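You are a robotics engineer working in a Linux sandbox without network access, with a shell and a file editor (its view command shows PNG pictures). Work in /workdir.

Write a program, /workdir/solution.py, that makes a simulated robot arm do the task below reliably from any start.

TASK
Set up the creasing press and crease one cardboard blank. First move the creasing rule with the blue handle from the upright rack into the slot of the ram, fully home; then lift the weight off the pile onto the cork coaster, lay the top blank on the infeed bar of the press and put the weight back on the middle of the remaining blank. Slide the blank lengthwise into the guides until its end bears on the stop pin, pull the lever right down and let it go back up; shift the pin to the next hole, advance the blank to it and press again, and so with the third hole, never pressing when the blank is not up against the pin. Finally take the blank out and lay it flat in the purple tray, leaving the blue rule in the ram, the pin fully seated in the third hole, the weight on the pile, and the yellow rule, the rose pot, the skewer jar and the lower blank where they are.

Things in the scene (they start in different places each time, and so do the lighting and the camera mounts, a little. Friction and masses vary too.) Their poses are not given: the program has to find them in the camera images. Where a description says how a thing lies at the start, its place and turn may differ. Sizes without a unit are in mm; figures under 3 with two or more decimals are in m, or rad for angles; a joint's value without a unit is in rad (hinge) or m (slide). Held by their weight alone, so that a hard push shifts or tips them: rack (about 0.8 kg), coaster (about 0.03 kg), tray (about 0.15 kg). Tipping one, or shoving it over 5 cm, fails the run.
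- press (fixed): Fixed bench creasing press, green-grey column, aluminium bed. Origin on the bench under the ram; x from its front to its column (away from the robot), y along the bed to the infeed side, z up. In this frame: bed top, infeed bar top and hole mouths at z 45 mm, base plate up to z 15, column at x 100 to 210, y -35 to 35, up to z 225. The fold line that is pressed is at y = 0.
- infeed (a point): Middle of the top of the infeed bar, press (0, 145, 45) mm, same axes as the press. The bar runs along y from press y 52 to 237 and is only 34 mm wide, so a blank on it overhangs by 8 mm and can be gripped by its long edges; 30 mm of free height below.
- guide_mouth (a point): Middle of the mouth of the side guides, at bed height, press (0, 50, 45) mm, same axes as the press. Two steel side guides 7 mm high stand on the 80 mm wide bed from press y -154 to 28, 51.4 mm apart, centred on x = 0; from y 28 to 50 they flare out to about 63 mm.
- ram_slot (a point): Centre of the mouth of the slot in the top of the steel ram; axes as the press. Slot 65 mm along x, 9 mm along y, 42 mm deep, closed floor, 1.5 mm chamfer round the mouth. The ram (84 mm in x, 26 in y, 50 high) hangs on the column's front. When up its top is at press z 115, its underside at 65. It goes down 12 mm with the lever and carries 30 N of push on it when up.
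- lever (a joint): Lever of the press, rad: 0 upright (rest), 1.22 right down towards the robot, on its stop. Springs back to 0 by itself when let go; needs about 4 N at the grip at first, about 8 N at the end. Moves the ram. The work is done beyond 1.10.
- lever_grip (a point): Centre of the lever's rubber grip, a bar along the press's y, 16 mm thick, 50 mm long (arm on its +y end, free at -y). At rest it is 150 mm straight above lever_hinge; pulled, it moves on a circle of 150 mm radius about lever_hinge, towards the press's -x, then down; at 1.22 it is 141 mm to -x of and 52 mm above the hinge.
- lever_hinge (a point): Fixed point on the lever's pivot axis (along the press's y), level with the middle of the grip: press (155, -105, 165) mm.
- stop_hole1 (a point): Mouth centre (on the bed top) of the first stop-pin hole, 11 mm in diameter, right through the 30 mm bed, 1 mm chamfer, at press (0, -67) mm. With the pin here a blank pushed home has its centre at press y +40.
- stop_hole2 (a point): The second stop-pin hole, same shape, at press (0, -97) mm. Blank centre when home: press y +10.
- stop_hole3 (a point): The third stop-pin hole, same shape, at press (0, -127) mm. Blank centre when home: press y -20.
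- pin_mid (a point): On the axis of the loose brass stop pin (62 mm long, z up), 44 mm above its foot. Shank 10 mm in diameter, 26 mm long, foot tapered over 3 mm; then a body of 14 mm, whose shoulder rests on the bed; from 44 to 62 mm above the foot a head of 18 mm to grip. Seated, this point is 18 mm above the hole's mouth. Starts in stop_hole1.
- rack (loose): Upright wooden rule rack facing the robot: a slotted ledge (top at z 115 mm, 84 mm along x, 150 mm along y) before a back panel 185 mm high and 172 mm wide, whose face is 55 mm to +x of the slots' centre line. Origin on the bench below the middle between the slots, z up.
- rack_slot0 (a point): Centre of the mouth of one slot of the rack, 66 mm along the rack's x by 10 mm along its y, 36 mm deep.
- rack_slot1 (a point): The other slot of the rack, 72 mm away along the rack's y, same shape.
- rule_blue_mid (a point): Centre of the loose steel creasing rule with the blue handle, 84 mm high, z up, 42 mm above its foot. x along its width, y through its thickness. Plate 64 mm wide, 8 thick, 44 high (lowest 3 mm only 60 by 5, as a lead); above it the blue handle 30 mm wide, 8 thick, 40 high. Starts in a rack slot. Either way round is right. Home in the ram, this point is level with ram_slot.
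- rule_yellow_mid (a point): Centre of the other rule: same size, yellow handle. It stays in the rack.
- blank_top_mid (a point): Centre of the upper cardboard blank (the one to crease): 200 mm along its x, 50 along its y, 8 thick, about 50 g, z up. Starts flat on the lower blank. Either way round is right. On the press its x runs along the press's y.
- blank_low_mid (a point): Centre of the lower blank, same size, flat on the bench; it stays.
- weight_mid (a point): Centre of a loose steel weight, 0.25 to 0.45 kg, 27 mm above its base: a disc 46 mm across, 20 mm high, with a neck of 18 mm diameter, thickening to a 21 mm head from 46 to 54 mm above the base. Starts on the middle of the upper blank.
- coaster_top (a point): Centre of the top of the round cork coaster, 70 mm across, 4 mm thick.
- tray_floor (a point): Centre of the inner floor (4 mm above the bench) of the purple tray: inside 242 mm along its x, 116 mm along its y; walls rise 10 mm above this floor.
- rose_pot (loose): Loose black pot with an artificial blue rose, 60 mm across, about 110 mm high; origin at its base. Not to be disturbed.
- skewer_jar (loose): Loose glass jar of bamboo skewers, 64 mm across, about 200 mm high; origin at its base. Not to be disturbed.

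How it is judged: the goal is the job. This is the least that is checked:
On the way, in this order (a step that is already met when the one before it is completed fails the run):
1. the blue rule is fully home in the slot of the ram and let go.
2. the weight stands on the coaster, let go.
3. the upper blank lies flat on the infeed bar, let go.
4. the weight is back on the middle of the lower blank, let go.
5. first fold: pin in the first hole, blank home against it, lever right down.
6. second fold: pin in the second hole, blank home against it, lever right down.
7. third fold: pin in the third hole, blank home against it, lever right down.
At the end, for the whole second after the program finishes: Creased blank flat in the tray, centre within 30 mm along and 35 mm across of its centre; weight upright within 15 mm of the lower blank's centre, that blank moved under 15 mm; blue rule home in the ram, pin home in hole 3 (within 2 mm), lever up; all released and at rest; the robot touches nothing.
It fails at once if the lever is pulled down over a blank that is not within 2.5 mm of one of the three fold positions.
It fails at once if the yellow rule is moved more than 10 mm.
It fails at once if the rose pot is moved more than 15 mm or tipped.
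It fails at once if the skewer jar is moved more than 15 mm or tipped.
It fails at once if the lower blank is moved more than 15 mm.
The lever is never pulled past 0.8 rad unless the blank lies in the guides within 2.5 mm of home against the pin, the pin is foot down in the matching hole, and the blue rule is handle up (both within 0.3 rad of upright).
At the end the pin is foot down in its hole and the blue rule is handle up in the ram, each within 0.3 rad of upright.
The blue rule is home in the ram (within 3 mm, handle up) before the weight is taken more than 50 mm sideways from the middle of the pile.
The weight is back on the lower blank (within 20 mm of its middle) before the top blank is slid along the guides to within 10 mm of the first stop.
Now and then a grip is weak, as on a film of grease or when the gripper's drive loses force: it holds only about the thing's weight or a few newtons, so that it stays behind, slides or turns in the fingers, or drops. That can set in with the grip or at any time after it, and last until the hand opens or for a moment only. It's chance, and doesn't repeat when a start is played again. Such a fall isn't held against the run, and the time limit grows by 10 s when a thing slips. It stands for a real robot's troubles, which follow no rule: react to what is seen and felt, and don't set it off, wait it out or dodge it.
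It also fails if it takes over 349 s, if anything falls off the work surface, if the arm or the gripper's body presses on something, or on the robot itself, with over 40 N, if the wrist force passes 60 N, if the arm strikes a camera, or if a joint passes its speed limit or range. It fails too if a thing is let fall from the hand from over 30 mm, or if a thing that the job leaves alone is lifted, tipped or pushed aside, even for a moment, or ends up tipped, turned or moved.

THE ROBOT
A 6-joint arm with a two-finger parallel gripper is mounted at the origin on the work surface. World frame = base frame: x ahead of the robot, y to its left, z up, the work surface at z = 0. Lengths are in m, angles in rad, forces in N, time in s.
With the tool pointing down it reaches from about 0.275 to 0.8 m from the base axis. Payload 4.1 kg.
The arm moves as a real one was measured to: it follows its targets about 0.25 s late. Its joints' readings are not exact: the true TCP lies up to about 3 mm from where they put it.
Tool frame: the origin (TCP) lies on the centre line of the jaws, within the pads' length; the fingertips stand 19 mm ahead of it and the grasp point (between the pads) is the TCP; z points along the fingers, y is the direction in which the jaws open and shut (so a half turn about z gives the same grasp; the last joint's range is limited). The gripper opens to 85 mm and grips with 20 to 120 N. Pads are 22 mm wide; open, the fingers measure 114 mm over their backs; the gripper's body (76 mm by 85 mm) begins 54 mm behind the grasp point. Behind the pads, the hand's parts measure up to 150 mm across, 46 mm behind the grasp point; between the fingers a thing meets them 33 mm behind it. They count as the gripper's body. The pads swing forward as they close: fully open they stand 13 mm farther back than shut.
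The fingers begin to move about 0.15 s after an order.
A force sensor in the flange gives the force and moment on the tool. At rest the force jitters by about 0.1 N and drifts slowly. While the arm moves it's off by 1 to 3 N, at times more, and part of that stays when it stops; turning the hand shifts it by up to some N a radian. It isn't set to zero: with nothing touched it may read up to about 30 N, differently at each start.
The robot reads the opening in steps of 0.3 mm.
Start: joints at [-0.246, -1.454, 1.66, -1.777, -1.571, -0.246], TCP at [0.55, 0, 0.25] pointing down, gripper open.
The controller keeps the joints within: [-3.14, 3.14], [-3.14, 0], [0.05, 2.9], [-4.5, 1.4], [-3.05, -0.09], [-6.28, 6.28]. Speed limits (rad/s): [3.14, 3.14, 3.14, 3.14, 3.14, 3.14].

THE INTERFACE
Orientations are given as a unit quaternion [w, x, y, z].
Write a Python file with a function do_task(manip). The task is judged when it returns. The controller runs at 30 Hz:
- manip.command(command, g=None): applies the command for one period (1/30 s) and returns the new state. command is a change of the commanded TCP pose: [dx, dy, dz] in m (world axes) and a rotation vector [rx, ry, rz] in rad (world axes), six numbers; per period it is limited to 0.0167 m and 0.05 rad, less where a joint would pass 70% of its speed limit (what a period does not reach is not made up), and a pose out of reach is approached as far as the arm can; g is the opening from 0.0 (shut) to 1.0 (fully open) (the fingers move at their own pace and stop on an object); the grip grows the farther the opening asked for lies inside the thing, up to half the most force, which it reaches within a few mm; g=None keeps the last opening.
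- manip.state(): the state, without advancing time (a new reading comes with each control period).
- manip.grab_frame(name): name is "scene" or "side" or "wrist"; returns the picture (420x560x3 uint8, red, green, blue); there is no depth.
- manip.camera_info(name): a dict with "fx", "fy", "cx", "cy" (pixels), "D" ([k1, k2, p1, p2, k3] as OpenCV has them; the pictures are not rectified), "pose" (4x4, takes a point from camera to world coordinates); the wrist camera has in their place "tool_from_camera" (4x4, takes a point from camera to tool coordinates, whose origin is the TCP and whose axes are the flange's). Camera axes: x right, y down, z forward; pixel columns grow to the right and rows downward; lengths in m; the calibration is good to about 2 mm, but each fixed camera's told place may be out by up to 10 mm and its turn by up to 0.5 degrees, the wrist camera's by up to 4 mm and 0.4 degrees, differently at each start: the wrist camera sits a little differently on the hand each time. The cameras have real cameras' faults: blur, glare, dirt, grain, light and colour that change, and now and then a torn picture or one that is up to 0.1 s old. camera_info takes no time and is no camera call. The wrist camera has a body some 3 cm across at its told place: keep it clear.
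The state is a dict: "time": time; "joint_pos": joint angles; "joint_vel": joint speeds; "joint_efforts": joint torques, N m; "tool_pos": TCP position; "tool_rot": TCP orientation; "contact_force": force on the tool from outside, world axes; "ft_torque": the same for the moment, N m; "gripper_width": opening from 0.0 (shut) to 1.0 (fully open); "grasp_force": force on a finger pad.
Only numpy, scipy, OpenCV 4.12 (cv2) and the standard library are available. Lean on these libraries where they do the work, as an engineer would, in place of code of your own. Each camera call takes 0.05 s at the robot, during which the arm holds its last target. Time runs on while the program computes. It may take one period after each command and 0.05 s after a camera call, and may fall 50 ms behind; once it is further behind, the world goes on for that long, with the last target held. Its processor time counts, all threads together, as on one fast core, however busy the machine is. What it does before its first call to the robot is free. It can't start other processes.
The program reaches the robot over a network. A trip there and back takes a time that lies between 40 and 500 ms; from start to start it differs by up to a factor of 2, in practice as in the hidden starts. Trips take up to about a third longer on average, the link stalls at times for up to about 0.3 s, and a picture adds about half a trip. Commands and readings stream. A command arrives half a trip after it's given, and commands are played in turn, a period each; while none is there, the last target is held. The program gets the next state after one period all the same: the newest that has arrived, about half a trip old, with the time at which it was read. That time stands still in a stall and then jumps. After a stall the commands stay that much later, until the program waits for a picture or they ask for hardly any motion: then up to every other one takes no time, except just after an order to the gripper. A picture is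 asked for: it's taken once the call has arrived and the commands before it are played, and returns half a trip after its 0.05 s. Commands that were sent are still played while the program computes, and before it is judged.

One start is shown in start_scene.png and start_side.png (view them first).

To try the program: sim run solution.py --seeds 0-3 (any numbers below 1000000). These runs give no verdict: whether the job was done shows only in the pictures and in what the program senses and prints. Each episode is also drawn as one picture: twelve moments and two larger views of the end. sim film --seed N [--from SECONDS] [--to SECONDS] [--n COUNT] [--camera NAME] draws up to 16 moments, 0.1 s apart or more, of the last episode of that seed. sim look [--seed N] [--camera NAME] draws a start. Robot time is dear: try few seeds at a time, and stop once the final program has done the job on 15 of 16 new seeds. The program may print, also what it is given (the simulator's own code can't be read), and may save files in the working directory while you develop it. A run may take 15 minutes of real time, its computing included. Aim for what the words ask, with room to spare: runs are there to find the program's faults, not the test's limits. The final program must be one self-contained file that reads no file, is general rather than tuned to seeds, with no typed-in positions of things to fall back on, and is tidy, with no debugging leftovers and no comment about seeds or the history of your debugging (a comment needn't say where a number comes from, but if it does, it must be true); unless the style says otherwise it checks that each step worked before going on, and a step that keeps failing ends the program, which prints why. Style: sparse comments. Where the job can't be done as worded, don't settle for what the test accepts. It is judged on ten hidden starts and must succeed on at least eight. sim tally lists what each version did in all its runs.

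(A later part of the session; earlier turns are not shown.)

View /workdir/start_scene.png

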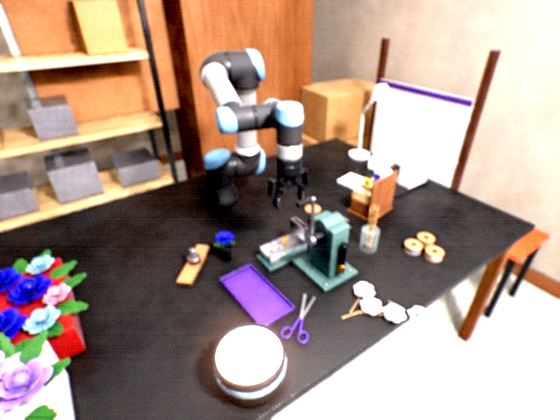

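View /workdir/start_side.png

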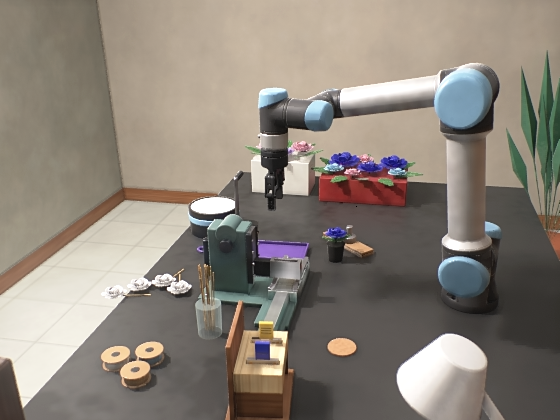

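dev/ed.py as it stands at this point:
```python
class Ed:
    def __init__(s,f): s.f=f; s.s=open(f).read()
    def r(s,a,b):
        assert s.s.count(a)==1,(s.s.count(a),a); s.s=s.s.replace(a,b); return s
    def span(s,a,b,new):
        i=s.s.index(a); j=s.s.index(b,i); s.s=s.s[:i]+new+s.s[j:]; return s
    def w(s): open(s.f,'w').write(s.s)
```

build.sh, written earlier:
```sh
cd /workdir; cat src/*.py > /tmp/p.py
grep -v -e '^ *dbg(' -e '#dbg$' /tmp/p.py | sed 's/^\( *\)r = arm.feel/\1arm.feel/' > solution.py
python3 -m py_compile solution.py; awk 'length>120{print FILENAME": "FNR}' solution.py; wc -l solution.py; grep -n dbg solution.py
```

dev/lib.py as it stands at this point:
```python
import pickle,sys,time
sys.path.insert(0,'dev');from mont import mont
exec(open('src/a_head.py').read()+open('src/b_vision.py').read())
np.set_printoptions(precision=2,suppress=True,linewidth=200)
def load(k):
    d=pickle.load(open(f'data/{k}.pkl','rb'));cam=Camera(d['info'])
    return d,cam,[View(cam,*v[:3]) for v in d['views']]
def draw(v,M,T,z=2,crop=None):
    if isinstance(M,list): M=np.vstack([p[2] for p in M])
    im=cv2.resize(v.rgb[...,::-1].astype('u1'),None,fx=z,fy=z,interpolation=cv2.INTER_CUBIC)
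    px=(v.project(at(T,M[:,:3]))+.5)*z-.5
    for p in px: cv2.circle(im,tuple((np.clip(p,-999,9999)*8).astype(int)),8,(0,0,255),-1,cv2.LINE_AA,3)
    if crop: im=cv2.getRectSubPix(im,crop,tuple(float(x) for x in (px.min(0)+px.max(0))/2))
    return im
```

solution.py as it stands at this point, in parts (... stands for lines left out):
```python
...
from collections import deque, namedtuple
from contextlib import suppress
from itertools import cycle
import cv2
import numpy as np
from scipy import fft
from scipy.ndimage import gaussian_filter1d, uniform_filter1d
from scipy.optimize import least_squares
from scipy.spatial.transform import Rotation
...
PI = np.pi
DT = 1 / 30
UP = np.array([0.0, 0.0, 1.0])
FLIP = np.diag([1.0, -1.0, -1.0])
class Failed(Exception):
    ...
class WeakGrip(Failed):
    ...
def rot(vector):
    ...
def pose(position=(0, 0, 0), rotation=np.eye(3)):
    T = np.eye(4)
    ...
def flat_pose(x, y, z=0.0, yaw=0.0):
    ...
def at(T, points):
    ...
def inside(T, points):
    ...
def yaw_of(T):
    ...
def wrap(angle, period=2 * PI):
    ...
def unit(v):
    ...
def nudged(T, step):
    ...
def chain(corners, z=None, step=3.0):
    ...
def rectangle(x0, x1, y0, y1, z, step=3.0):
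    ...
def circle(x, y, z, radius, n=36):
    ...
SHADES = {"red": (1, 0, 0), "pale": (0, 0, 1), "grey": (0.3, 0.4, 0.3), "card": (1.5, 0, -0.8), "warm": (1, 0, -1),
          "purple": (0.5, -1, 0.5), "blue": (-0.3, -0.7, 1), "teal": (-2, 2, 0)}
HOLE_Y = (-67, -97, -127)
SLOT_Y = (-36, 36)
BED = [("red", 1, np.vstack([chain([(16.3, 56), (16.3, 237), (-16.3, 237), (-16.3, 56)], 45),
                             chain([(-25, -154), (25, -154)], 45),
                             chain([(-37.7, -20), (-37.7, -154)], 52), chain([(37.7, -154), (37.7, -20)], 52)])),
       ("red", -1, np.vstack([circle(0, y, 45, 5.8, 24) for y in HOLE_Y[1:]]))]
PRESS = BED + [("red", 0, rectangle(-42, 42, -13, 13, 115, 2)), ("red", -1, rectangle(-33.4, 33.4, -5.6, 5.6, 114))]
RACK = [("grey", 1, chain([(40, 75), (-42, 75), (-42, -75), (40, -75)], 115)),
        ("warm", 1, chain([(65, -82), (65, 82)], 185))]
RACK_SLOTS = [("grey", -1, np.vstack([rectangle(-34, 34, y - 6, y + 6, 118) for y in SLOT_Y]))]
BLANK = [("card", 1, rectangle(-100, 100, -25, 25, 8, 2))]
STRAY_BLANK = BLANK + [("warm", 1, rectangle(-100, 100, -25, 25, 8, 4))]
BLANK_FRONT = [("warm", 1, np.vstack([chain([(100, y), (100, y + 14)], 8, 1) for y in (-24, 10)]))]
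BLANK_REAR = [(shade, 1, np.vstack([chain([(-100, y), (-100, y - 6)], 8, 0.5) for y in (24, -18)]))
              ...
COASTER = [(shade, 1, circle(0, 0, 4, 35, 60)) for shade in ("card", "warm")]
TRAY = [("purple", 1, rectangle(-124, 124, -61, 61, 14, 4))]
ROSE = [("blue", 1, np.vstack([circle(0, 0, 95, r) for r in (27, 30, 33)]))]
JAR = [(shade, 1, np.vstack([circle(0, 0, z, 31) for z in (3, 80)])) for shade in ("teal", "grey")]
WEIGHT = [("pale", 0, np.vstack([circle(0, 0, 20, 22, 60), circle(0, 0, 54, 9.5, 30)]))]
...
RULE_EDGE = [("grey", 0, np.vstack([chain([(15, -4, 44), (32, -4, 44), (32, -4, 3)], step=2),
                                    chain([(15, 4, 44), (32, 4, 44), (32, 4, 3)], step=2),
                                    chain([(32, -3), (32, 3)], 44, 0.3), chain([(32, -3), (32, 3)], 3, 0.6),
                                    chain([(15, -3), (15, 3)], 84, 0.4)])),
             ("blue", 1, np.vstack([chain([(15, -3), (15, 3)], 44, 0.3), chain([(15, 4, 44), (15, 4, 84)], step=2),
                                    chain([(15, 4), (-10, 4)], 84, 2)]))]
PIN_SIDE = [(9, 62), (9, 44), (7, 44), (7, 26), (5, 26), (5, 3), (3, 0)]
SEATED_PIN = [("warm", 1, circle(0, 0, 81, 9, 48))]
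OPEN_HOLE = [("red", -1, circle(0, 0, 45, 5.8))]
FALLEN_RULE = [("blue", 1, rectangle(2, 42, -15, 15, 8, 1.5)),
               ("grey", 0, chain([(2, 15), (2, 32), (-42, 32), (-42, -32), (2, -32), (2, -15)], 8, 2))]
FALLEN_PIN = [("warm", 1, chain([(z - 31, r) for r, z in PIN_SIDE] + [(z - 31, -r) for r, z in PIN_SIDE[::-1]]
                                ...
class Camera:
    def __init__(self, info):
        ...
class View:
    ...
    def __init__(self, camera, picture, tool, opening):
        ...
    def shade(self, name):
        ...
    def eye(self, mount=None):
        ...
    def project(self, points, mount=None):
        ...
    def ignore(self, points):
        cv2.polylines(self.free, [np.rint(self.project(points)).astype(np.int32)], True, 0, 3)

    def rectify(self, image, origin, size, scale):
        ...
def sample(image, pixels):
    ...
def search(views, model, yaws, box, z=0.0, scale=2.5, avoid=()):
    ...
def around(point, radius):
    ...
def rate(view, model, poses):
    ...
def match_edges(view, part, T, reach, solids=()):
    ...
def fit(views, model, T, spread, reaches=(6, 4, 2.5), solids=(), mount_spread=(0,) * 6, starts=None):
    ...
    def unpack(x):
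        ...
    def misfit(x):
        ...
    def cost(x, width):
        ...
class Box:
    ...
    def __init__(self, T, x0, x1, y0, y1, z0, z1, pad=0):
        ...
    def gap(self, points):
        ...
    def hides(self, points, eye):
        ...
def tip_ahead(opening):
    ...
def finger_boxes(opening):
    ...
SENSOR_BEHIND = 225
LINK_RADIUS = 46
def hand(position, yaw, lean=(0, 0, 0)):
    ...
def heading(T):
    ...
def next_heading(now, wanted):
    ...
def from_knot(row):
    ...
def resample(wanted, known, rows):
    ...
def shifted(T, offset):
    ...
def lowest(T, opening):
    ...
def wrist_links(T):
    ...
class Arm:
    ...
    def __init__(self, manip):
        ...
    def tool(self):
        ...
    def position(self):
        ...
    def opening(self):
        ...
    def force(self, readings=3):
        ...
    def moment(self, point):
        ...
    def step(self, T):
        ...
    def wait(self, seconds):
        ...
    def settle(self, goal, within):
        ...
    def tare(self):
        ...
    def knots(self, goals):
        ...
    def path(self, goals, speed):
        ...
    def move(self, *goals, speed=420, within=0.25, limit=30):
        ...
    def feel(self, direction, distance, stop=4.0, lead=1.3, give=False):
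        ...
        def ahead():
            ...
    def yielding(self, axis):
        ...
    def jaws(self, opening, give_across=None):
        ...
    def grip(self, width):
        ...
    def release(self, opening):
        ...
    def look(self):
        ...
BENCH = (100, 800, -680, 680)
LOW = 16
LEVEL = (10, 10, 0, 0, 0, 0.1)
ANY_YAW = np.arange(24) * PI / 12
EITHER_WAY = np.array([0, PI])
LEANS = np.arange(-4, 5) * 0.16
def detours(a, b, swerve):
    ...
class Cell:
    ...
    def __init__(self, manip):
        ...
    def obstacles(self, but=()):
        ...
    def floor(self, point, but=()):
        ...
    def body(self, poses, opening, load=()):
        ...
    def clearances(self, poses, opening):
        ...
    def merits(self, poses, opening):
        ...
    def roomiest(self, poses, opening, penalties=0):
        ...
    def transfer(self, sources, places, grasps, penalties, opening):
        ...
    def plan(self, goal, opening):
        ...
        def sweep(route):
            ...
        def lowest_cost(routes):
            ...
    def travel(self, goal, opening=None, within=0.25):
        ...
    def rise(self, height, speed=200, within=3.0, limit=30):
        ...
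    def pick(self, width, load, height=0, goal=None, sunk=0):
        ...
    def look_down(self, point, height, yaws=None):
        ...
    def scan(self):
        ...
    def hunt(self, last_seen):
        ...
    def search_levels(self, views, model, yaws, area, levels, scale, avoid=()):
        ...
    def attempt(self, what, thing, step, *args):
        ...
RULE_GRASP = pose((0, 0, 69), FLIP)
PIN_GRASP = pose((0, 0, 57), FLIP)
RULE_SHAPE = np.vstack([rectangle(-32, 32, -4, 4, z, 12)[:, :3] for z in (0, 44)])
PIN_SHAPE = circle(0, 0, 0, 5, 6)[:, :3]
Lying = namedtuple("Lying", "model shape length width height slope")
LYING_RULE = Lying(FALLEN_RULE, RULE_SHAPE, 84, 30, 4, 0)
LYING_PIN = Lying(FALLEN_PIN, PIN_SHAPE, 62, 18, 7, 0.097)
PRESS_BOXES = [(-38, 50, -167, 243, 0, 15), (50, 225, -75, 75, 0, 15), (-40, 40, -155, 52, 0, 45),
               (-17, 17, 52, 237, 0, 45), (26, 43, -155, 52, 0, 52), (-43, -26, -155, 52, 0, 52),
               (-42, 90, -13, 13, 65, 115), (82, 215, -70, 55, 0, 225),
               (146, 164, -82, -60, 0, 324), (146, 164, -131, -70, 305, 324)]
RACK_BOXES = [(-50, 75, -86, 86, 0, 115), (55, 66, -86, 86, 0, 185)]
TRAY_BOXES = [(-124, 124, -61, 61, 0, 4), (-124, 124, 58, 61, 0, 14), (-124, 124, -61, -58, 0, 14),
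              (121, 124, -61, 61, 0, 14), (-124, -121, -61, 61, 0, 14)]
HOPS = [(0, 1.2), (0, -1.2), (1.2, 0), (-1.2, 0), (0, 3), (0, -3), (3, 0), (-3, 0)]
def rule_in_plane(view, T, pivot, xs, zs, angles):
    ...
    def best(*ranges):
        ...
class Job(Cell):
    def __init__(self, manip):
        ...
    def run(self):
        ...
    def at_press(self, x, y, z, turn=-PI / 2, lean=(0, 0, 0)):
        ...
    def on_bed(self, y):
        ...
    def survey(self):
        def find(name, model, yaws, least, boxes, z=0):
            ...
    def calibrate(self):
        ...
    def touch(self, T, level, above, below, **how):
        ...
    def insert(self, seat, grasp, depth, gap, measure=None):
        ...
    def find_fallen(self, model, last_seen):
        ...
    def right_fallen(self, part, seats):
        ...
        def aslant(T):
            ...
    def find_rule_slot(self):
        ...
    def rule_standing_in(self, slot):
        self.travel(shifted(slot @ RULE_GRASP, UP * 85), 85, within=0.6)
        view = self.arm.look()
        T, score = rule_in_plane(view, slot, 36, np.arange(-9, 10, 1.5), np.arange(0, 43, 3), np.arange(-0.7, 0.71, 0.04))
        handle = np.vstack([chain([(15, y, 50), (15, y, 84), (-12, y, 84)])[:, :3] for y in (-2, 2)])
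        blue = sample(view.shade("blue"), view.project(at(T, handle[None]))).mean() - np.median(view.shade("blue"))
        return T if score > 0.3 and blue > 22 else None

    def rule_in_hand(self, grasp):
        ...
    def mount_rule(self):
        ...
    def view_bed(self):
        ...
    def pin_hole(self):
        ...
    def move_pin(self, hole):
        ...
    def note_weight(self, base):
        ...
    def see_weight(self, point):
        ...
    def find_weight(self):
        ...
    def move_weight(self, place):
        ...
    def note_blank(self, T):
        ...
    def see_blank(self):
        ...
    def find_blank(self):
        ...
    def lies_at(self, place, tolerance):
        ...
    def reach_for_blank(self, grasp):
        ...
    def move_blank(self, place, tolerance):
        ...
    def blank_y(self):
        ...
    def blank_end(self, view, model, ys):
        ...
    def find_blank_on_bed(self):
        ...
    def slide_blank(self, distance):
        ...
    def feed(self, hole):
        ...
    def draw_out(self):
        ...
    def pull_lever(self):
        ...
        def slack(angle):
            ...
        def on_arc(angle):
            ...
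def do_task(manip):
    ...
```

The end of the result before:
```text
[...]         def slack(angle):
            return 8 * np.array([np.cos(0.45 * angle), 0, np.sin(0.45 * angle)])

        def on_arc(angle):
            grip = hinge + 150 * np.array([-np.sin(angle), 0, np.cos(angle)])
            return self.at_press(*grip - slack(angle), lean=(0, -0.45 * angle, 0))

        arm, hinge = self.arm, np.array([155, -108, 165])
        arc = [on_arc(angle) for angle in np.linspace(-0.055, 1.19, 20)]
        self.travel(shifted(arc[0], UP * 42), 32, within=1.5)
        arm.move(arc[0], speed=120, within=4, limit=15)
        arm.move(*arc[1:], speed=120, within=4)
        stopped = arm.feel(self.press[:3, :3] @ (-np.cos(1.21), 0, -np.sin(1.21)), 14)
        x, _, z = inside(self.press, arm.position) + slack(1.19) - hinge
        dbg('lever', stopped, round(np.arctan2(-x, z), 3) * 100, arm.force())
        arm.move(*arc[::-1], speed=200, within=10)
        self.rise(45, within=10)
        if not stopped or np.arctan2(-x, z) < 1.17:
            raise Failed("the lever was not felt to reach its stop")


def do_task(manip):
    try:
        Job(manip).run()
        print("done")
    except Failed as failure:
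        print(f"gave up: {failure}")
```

```bash
cd /workdir && sed -n 1008p solution.py && python3 - <<'E'
import sys; sys.path.insert(0,'dev')
from ed import Ed
Ed('src/d_job.py').r("""        T, score = rule_in_plane(view, slot, 36, np.arange(-9, 10, 1.5), np.arange(0, 43, 3), np.arange(-0.7, 0.71, 0.04))
""","""        T, score = rule_in_plane(view, slot, 36, np.arange(-9, 10, 1.5), np.arange(0, 43, 3),
                                 np.arange(-0.7, 0.71, 0.04))
""").w()
Ed('src/b_vision.py').r("True, 0, 3)","True, 0, 5)").w()
E
bash dev/build.sh; python3 -c "import solution"; python3 -m pyflakes solution.py 2>&1 | head; cat dev/inj.py
```

```text
        T, score = rule_in_plane(view, slot, 36, np.arange(-9, 10, 1.5), np.arange(0, 43, 3), np.arange(-0.7, 0.71, 0.04))
1313 solution.py

# INJ: list of [width, nth grip of that width, delay, duration, opening]; STOP: step name after which to end
_cnt = {}; _act = []
_grip = Arm.grip
def _g(self, width):
    _grip(self, width); _cnt[width] = _cnt.get(width, 0) + 1
    for w, n, delay, dur, op in INJ:
        if w == width and n == _cnt[width]: _act.append((self.state['time'] + delay, self.state['time'] + delay + dur, op)); dbg('INJECT', _act[-1])
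Arm.grip = _g
_ai = Arm.__init__
class _MM(_M):
    def command(s, c, g=None):
        t = s.m.state()['time']
        for a, b, op in _act:
            if a <= t < b: g = op / 85
        return s.m.command(c, g)
def _i(self, m): _ai(self, _MM(m))
Arm.__init__ = _i
_att = Cell.attempt
def _a(self, what, *a):
    if any(k in what for k in SKIP): return
    _att(self, what, *a)
    if STOP in what: self.rise(60); raise Failed('test over')
Cell.attempt = _a
```

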